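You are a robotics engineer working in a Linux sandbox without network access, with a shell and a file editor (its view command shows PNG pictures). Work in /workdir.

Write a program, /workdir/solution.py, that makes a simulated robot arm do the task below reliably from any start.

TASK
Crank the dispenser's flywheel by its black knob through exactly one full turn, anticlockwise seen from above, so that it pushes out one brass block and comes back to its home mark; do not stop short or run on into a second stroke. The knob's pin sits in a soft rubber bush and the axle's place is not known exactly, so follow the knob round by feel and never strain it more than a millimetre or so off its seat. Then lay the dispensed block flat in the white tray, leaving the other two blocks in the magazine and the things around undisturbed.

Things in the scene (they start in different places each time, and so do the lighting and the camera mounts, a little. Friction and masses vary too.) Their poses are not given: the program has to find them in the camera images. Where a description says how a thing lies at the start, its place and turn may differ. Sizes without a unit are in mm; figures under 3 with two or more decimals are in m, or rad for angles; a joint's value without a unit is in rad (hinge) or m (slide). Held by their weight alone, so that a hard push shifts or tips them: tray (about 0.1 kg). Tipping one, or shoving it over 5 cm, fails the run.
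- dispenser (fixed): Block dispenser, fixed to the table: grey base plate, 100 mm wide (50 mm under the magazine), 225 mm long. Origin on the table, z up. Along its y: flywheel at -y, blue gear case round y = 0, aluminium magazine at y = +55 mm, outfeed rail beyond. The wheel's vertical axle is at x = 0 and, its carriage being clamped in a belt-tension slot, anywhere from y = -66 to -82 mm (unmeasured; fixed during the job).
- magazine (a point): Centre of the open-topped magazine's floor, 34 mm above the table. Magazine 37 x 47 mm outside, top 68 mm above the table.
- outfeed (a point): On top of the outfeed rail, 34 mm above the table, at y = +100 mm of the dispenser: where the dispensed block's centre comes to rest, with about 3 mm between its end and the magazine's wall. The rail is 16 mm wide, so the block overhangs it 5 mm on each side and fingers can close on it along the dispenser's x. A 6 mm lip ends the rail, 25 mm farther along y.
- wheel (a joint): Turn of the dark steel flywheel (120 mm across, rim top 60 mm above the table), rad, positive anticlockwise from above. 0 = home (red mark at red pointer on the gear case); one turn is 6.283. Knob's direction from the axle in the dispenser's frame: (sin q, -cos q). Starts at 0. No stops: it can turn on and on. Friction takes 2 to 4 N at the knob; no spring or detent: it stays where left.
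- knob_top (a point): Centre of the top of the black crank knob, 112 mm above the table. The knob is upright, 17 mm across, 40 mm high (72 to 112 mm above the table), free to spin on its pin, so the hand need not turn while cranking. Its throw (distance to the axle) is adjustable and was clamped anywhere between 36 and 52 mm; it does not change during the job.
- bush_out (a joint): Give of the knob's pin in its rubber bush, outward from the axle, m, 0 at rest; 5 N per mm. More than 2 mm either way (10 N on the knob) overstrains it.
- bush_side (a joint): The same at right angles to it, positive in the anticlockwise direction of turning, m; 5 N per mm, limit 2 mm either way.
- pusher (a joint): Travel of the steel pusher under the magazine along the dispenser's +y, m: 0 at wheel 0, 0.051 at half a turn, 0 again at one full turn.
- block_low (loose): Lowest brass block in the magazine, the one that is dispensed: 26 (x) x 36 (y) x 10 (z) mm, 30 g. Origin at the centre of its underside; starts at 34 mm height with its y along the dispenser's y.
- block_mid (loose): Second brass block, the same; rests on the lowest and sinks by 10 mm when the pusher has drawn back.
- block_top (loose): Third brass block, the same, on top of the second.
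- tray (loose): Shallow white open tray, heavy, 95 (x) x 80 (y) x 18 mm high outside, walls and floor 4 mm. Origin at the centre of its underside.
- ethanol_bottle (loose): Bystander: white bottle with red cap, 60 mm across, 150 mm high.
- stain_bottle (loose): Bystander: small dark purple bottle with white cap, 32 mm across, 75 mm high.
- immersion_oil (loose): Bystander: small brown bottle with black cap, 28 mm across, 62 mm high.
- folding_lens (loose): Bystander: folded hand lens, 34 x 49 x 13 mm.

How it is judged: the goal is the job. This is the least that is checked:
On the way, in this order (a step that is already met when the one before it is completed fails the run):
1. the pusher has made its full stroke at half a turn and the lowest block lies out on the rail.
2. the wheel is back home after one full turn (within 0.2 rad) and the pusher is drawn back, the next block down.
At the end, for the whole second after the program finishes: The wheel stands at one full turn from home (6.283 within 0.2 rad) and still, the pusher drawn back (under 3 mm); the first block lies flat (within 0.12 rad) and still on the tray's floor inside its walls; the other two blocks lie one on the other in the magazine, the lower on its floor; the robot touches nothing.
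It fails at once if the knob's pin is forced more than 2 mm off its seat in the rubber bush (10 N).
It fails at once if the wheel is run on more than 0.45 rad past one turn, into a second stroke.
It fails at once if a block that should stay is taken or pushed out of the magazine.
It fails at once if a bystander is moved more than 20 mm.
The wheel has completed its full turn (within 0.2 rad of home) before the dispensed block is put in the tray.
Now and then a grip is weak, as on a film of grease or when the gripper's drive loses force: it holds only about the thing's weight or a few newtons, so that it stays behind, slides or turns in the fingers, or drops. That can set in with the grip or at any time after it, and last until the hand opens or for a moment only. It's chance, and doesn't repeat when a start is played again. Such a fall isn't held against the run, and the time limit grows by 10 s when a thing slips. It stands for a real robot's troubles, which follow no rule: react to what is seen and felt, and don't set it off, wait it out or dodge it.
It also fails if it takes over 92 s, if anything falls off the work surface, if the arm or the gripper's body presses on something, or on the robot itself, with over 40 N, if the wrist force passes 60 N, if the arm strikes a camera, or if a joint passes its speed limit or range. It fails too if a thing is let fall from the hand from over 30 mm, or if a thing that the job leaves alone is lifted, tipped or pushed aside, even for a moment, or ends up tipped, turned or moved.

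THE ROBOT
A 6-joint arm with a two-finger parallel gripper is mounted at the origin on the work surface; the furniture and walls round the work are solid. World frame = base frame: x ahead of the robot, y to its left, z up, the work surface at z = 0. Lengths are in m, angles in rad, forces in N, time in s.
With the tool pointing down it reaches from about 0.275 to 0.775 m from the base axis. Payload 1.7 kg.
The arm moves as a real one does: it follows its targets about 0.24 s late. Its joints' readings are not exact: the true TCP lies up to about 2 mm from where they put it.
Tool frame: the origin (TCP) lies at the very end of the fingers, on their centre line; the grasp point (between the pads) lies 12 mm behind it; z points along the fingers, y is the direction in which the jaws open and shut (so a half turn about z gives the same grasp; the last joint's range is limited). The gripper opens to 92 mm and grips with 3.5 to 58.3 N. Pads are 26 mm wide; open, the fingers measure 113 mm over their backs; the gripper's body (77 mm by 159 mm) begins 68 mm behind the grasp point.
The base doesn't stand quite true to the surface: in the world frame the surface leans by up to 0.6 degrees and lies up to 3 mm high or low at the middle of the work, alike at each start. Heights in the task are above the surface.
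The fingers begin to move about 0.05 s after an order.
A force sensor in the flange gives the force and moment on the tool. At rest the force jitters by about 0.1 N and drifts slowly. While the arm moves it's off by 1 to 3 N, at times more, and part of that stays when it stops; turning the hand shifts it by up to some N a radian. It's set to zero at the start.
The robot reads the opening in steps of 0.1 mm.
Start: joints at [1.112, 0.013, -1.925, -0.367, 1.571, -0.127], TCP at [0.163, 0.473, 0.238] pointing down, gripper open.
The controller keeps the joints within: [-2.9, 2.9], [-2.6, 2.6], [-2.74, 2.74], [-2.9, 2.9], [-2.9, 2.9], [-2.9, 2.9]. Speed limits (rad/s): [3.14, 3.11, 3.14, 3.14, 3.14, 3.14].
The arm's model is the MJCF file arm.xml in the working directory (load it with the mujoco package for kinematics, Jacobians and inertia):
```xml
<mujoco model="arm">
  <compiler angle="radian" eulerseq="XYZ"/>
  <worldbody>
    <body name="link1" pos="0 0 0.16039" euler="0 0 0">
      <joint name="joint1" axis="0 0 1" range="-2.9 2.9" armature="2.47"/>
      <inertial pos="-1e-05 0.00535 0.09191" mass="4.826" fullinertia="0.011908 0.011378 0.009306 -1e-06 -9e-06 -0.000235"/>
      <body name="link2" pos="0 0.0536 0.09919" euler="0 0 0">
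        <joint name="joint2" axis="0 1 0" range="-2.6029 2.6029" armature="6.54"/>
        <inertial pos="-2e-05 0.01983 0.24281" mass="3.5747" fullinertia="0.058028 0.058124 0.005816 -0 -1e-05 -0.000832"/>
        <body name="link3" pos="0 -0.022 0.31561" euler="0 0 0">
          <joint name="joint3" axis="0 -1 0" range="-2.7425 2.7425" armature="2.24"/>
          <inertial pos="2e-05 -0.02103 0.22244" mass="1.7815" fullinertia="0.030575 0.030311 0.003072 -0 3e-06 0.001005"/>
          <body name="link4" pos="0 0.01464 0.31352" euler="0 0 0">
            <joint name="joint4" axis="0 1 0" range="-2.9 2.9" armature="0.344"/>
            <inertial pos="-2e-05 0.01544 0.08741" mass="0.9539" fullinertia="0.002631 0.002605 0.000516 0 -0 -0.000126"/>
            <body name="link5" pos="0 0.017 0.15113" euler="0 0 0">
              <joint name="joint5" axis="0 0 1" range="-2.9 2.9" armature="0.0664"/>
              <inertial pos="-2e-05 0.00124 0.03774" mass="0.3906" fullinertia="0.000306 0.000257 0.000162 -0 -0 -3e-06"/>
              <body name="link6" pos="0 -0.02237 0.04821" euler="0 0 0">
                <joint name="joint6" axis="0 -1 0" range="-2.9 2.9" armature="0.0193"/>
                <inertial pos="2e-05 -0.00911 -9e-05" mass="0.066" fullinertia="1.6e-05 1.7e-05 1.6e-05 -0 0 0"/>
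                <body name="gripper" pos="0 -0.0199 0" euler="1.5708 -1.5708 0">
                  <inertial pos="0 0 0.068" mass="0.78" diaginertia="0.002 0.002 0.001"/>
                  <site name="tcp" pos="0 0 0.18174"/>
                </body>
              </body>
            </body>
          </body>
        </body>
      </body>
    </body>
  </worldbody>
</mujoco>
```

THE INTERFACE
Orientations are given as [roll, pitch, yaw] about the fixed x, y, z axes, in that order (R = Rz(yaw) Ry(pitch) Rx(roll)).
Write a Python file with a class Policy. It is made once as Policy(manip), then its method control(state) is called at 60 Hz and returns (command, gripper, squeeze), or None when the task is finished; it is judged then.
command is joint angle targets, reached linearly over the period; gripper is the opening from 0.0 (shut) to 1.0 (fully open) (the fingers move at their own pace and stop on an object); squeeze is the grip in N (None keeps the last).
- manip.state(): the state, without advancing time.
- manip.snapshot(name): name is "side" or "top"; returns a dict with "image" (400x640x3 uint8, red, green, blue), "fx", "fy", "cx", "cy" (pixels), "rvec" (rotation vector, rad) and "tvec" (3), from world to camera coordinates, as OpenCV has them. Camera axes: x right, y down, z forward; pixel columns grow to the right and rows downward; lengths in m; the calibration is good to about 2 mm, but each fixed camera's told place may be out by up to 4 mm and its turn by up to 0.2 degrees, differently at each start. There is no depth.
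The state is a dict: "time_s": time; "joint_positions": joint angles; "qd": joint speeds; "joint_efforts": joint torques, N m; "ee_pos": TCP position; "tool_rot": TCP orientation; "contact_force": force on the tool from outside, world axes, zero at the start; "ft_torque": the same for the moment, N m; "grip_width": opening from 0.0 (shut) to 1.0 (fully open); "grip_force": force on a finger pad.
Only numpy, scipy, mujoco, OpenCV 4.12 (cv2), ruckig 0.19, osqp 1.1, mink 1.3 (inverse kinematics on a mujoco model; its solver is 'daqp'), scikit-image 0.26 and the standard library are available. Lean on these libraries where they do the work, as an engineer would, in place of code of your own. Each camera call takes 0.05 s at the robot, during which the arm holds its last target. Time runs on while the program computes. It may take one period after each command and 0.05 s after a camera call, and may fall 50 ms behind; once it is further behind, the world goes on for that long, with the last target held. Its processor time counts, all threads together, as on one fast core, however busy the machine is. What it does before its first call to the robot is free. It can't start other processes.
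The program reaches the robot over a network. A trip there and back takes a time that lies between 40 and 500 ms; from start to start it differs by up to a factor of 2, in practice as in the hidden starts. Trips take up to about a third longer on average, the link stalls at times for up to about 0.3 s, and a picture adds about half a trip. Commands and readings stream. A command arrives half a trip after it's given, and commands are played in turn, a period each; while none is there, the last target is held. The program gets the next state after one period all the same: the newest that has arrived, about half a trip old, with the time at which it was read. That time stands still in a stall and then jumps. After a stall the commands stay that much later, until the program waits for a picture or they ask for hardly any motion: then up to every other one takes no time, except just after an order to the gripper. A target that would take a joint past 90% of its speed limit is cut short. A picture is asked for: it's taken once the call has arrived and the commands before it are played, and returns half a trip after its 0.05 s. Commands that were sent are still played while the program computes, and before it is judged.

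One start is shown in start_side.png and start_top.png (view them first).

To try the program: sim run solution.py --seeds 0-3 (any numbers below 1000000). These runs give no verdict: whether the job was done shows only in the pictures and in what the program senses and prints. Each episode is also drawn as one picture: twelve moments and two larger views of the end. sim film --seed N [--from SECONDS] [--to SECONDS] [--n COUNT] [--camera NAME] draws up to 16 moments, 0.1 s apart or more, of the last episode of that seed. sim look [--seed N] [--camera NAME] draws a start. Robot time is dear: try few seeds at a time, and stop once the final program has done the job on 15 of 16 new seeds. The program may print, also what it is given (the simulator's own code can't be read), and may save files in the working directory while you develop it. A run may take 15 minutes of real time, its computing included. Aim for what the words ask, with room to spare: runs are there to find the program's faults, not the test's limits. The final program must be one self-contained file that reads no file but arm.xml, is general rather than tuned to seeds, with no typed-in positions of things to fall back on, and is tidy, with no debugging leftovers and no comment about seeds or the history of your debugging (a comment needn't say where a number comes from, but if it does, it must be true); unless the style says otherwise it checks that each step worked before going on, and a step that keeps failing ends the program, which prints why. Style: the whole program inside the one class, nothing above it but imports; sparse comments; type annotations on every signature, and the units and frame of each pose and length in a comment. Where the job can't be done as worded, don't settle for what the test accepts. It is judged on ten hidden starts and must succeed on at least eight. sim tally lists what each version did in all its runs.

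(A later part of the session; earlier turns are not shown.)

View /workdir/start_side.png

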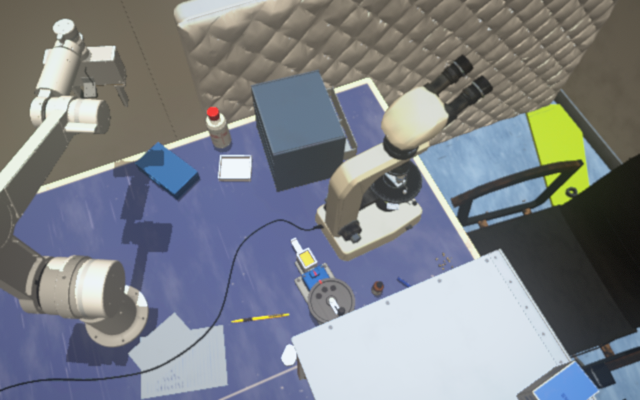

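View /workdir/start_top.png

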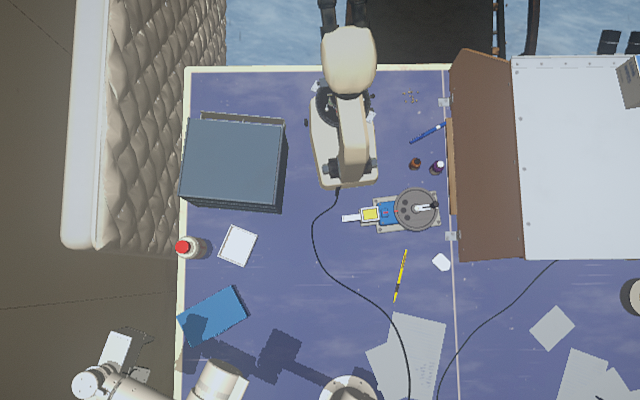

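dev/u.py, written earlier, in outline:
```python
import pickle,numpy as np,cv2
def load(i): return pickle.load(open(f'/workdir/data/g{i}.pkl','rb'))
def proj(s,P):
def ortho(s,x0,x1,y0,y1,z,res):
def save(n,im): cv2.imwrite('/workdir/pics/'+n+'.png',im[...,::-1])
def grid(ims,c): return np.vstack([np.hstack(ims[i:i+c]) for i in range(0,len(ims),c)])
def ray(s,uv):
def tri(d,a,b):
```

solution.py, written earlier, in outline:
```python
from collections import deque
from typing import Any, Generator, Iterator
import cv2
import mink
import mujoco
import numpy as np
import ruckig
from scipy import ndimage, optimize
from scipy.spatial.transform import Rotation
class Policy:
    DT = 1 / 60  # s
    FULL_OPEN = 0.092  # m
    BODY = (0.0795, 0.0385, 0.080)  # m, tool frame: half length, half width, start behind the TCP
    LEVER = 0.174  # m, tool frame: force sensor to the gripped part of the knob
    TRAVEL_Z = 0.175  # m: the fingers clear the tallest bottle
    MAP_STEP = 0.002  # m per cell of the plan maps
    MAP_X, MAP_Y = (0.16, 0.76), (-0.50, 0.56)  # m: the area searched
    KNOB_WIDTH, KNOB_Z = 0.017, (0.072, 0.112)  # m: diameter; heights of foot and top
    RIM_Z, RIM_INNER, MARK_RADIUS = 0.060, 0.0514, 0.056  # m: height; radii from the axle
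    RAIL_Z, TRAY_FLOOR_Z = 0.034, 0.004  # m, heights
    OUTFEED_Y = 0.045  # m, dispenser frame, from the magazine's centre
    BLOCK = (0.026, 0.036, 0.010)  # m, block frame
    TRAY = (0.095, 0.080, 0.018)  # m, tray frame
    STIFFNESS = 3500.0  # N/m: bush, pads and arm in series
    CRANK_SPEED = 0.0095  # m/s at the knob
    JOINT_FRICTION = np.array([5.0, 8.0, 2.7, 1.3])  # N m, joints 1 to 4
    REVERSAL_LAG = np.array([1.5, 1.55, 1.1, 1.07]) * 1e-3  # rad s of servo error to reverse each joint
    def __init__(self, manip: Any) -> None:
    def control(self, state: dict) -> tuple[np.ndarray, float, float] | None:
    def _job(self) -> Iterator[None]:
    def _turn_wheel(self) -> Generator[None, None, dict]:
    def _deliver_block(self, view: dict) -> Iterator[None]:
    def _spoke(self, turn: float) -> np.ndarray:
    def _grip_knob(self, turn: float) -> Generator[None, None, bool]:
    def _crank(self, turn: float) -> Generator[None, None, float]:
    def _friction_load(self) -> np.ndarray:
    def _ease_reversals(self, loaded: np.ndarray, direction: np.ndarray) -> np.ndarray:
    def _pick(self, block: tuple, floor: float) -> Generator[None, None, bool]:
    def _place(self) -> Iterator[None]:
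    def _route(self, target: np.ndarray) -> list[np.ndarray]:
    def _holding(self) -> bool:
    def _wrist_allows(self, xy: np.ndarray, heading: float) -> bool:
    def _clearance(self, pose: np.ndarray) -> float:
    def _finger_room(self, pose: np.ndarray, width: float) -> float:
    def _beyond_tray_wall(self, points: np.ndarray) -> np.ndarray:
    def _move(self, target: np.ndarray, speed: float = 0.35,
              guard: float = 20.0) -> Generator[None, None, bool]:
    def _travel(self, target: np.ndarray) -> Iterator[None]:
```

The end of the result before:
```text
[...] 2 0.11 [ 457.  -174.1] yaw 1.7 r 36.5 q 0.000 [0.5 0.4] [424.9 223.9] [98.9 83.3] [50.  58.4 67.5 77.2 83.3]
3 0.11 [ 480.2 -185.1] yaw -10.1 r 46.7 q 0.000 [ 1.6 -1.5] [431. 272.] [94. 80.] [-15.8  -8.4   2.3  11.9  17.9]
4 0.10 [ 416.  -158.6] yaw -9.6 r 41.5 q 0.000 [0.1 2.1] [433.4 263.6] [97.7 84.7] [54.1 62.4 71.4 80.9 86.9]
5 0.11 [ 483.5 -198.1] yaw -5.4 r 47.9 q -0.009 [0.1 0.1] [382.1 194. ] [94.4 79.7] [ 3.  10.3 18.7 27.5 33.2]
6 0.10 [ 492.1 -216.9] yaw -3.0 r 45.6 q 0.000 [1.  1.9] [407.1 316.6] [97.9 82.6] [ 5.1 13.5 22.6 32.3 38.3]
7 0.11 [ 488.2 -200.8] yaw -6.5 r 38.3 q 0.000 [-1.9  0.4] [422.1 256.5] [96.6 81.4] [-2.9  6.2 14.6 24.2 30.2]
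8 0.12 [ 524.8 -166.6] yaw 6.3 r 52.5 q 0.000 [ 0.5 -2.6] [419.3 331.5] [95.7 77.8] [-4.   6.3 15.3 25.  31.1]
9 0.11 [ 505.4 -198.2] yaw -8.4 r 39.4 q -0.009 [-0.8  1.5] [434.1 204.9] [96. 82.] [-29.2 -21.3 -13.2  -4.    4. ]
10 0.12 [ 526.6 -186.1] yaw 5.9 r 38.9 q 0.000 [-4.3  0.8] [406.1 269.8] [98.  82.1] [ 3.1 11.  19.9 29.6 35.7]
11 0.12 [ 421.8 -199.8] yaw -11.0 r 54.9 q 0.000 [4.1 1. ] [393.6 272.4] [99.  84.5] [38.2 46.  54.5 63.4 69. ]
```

```bash
cd /workdir; cat > dev/tail.py <<'E'

import pickle, os
Base=Policy
class Cam:
    def __init__(s,m): s.m=m; s.views=[]
    def snapshot(s,n):
        v=s.m.snapshot(n); s.views.append((n,v)); return v
class Policy(Base):
    def __init__(s,m):
        super().__init__(Cam(m)); s.log=[]; s.info={}
        s.name='/workdir/data/r_%s.pkl'%os.urandom(3).hex()
    def hook(s,names,loc,out): return out
    def control(s,st):
        try: out=super().control(st)
        except Exception:
            import traceback; traceback.print_exc(); out=None
        names=[];g=s.steps;loc={}
        while g is not None and g.gi_frame is not None:
            names.append(g.gi_code.co_name)
            if names[-1]=='_crank': loc={k:np.copy(v) for k,v in g.gi_frame.f_locals.items() if k in('circle','aim','felt','speed','force','seen','outward')}
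            g=g.gi_yieldfrom
        if not s.info and hasattr(s,'throw'): s.info=dict(throw=s.throw,shift=s.shift.copy(),yaw=s.yaw,axle=s.axle)
        s.log.append((names,dict(st),s.pose.copy(),s.opening,loc,s.kick.copy()))
        if out is None or len(s.log)%1800==0:
            pickle.dump(dict(log=s.log,views=s.manip.views,info=s.info,shift=getattr(s,'shift',0),throw=getattr(s,'throw',0)),open(s.name,'wb'))
            if len(s.log)==1800 or (out is None and len(s.log)<1800): print(s.name)
        return out and s.hook(names,loc,out)
E
cat > dev/go.sh <<'E'
cd /workdir; cat solution.py dev/tail.py $2 > dev/logged.py; sim run dev/logged.py --seeds $1
E
cat > dev/an.py <<'E'
import sys;sys.path.insert(0,'/workdir/dev')
from u import *
np.set_printoptions(precision=2,suppress=True,linewidth=200)
def rd(f): return pickle.load(open(f if '/' in f else f'/workdir/data/r_{f}.pkl','rb'))
def show(f,name='a'):
    D=rd(f);L=D['log']
    print([('/'.join(l[0][2:]),round(l[1]['time_s'],1)) for k,l in enumerate(L) if k==0 or L[k-1][0][:4]!=l[0][:4]])
    g=lambda k,L=L:np.array([l[1][k] for l in L])
    P=[('F',g('contact_force')),('T',g('ft_torque')),('w',g('grip_width')*92),('gf',g('grip_force')),('z',g('ee_pos')[:,2].clip(0,.12)*1e3)]
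    plot('b',g('time_s'),P)
    C=[l for l in L if 'outward' in l[4]];h=lambda k:np.array([l[4][k] for l in C])
    o=h('outward');tn=np.c_[-o[:,1],o[:,0]];F=h('force');Fs=g('contact_force',C)
    rt=lambda F:np.c_[(F[:,:2]*o).sum(1),(F[:,:2]*tn).sum(1)]
    c=h('circle');E=g('ee_pos',C)
    plot(name,g('time_s',C),[('rad,tan from moment',rt(F)),('from force',rt(Fs)),('Fz',Fs[:,2]),('circle',(c-h('seen'))*1e3),('tcp rad err, z',np.c_[np.linalg.norm(E[:,:2]-c[:,:2],axis=1)-c[:,2],E[:,2]-E[0,2]]*1e3),('kick',np.array([l[5][:4] for l in C])*1e3),('Tz',g('ft_torque',C)[:,2]),('felt',h('felt'))])
    print(D['info'],D['shift'],D['throw'])
if __name__=='__main__': show(sys.argv[1])
E
bash dev/go.sh 3; python dev/an.py $(ls -t data/r_*|head -1)
```

View /workdir/pics/a.png

View /workdir/pics/b.png

```text
seed 3: ran (62.07 s, 0.3 s of it while the program computed)
  peaks (forces smoothed over 0.04 s; joint_speed as a share of its limit): {'wrist_N': 7.86, 'joint_speed': 0.4}
  printed:
    /workdir/data/r_6ac10b.pkl
    The wheel stands at 6.283 rad.
    Done: the wheel is home after one turn and the block lies in the tray.
seed 3 drawn, picture: /workdir/pics/film_14_3.png
1 run
[('_grip_knob/_travel/_move', 0.0), ('_grip_knob/_move', 3.9), ('_grip_knob/_settle', 5.4), ('_grip_knob/_tare/_wait', 5.8), ('_grip_knob', 6.0), ('_grip_knob/_wait', 8.5), ('_crank', 9.0), ('_let_go/_wait', 37.5), ('_let_go/_move', 38.1), ('_look/_travel/_move', 38.8), ('_look/_wait', 40.7), ('_pick/_travel/_move', 40.9), ('_pick/_settle', 43.1), ('_pick/_move', 44.0), ('_pick/_settle', 46.7), ('_pick', 46.8), ('_pick/_wait', 47.6), ('_pick/_move', 48.0), ('_pick/_settle', 48.4), ('_place/_move', 49.9), ('_place/_settle', 53.0), ('_place/_move', 53.4), ('_place/_let_go/_wait', 56.3), ('_look/_travel/_move', 57.7), ('_look/_wait', 60.2), ('', 60.5)]
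{'throw': np.float64(0.0364000000000001), 'shift': array([0., 0.]), 'yaw': np.float64(0.03036057889357413), 'axle': array([ 0.46, -0.17])} [0. 0.] 0.03612047383963763
```

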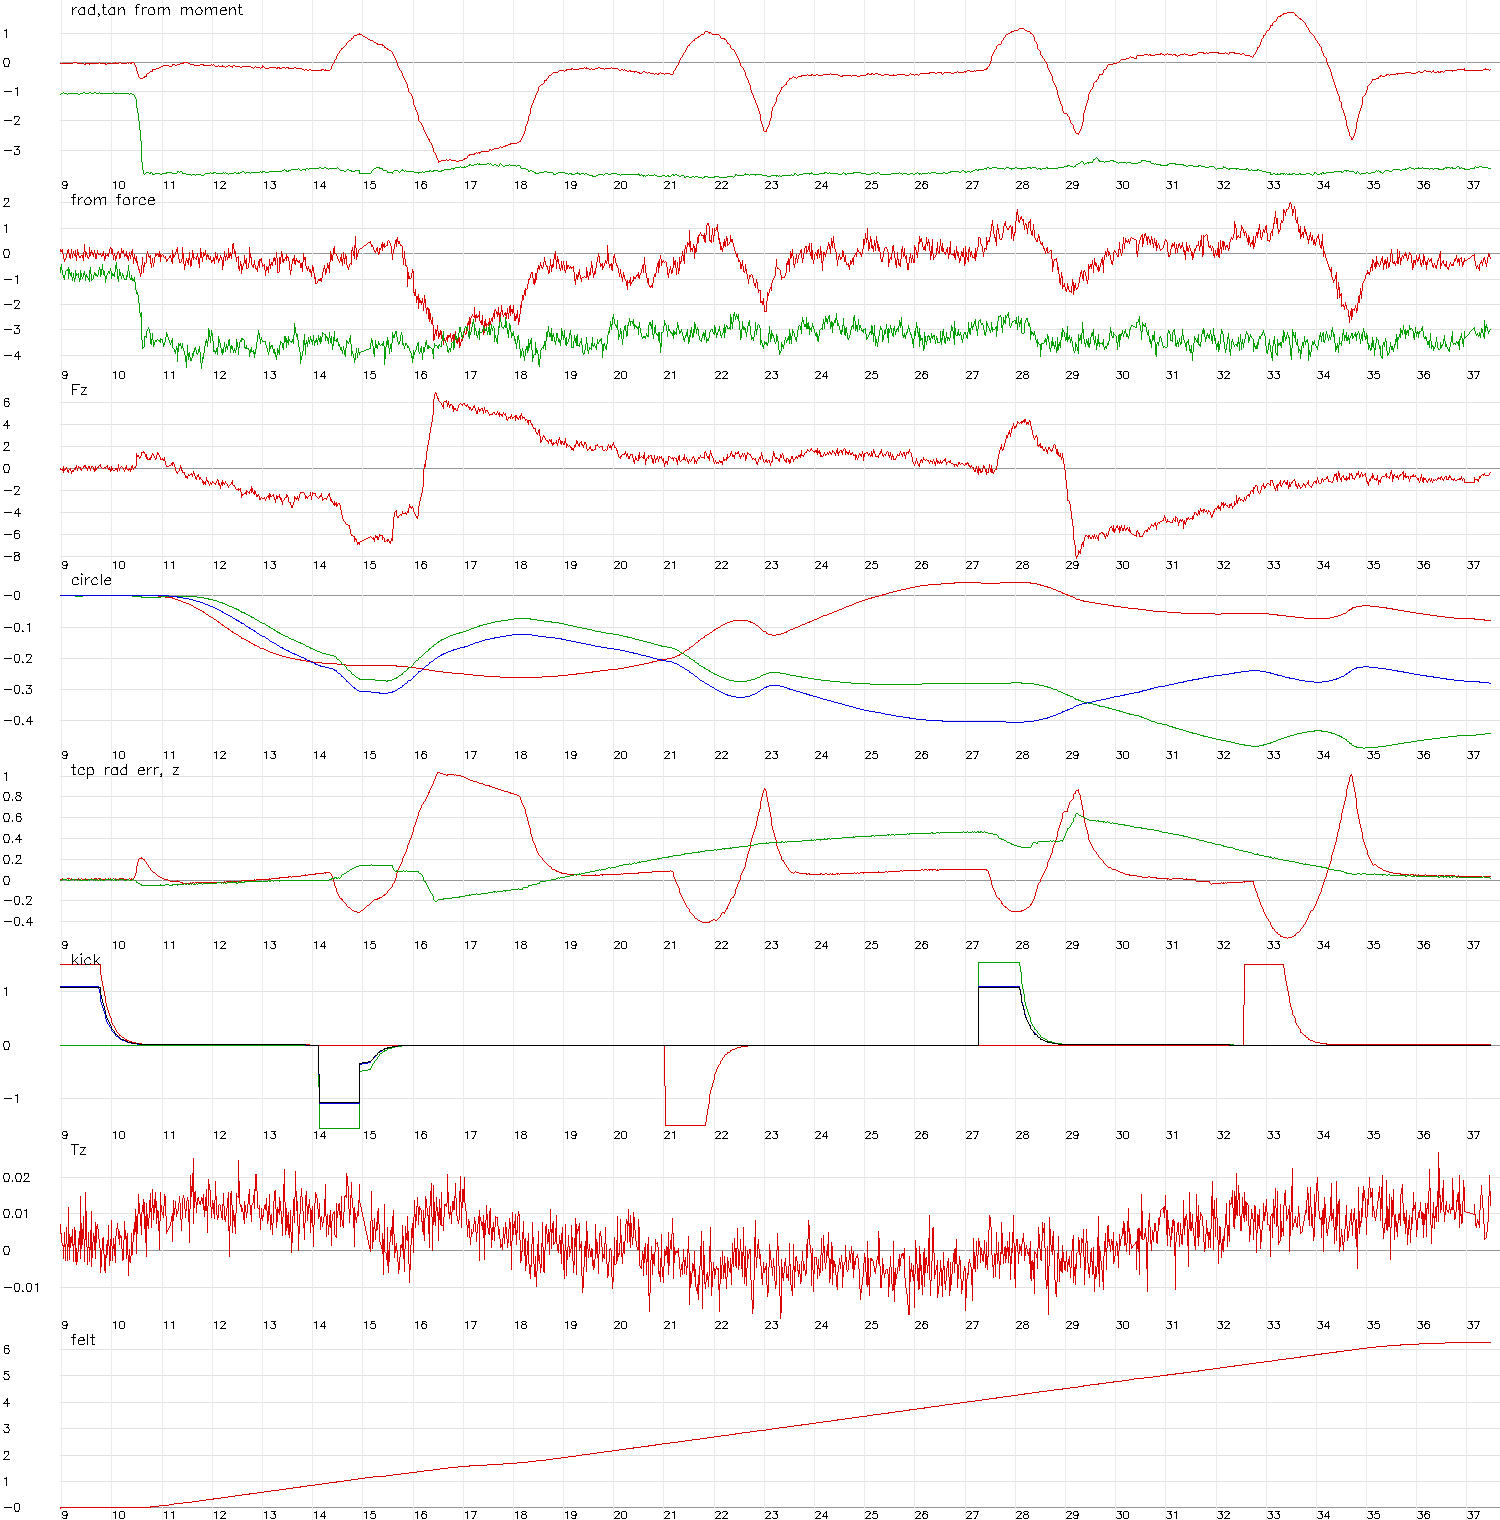

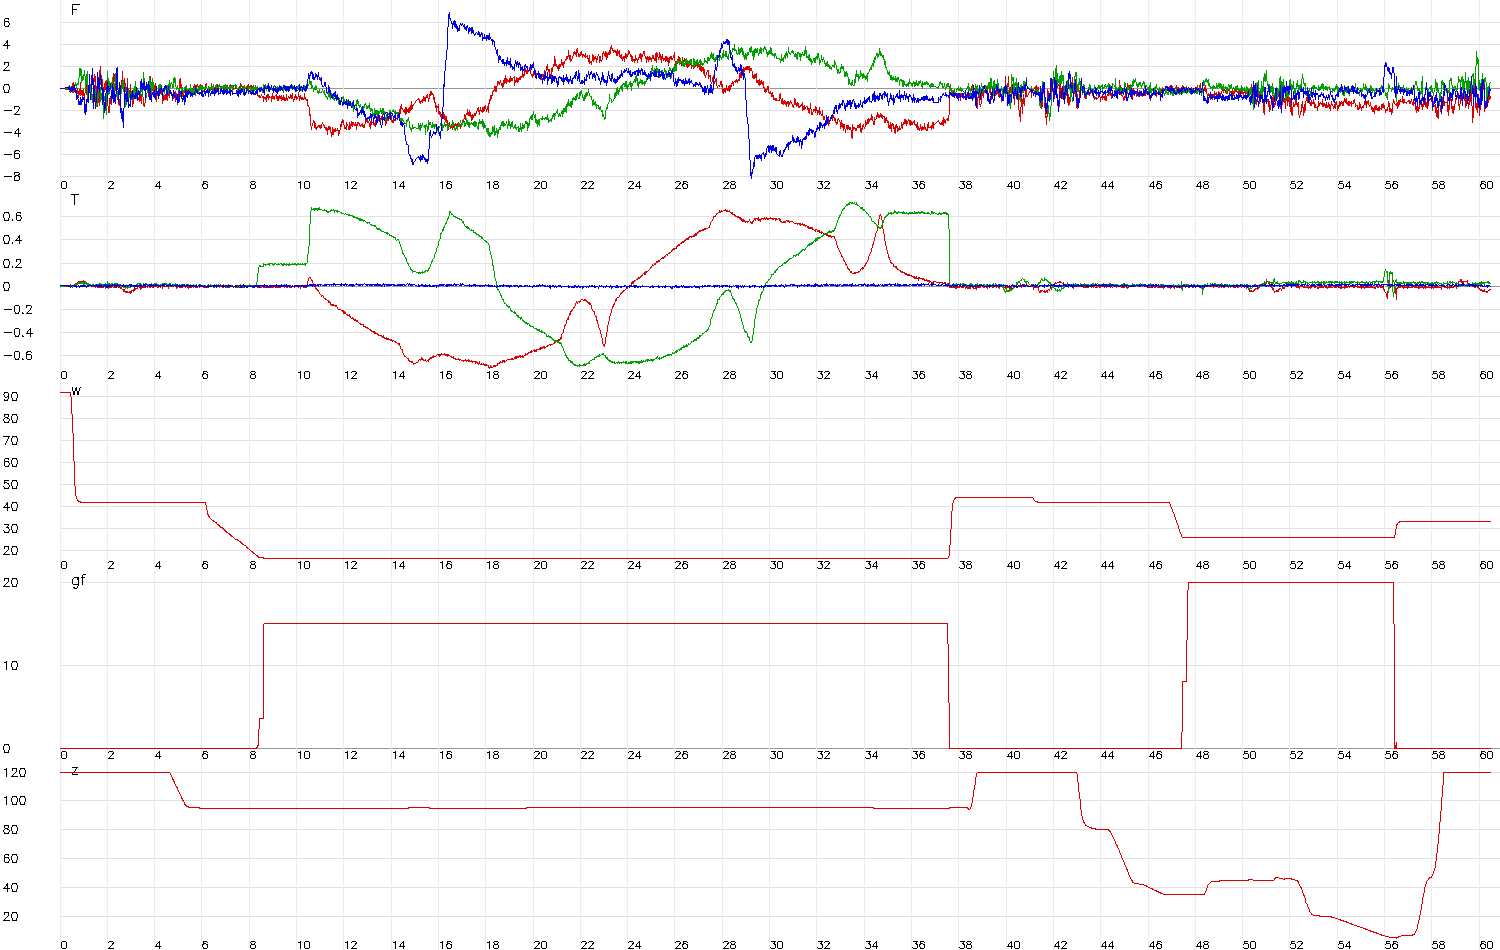

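```bash
cd /workdir/dev; cat > j.py <<'E'
from an import *
import mujoco,mink,os
os.chdir('/workdir');sys.path.insert(0,'.')
from solution import Policy
D=rd(sys.argv[1]);a,b=float(sys.argv[2]),float(sys.argv[3]);L=[l for l in D['log'] if a<l[1]['time_s']<b]
p=Policy(None);p.arm.update(L[0][1]['joint_positions']);C=[];G=[]
for l in L:
    p.tcp_task.set_target(mink.SE3.from_rotation_and_translation(mink.SO3.from_matrix(p._rotation(l[2])),l[2][:3]))
    for _ in range(3):p.arm.integrate_inplace(mink.solve_ik(p.arm,[p.tcp_task],1.,'daqp',1e-9),1.)
    C.append(p.arm.q);mujoco.mj_forward(p.model,p.arm.data);G.append(p.arm.data.qfrc_bias.copy())
C=np.array(C);g=lambda k:np.array([l[1][k] for l in L]);Q=g('joint_positions');K=np.array([l[5] for l in L]);T=g('joint_efforts')-G
P=[]
for j in range(4): P+=[('q%d'%j,(np.c_[C[:,j],C[:,j]+K[:,j],Q[:,j]]-Q[0,j])*1e3),('tau',T[:,j])]
plot('a',g('time_s'),P)
E
python j.py 6ac10b 13.5 20
```

View /workdir/pics/a.png

View /workdir/pics/film_14_3.png

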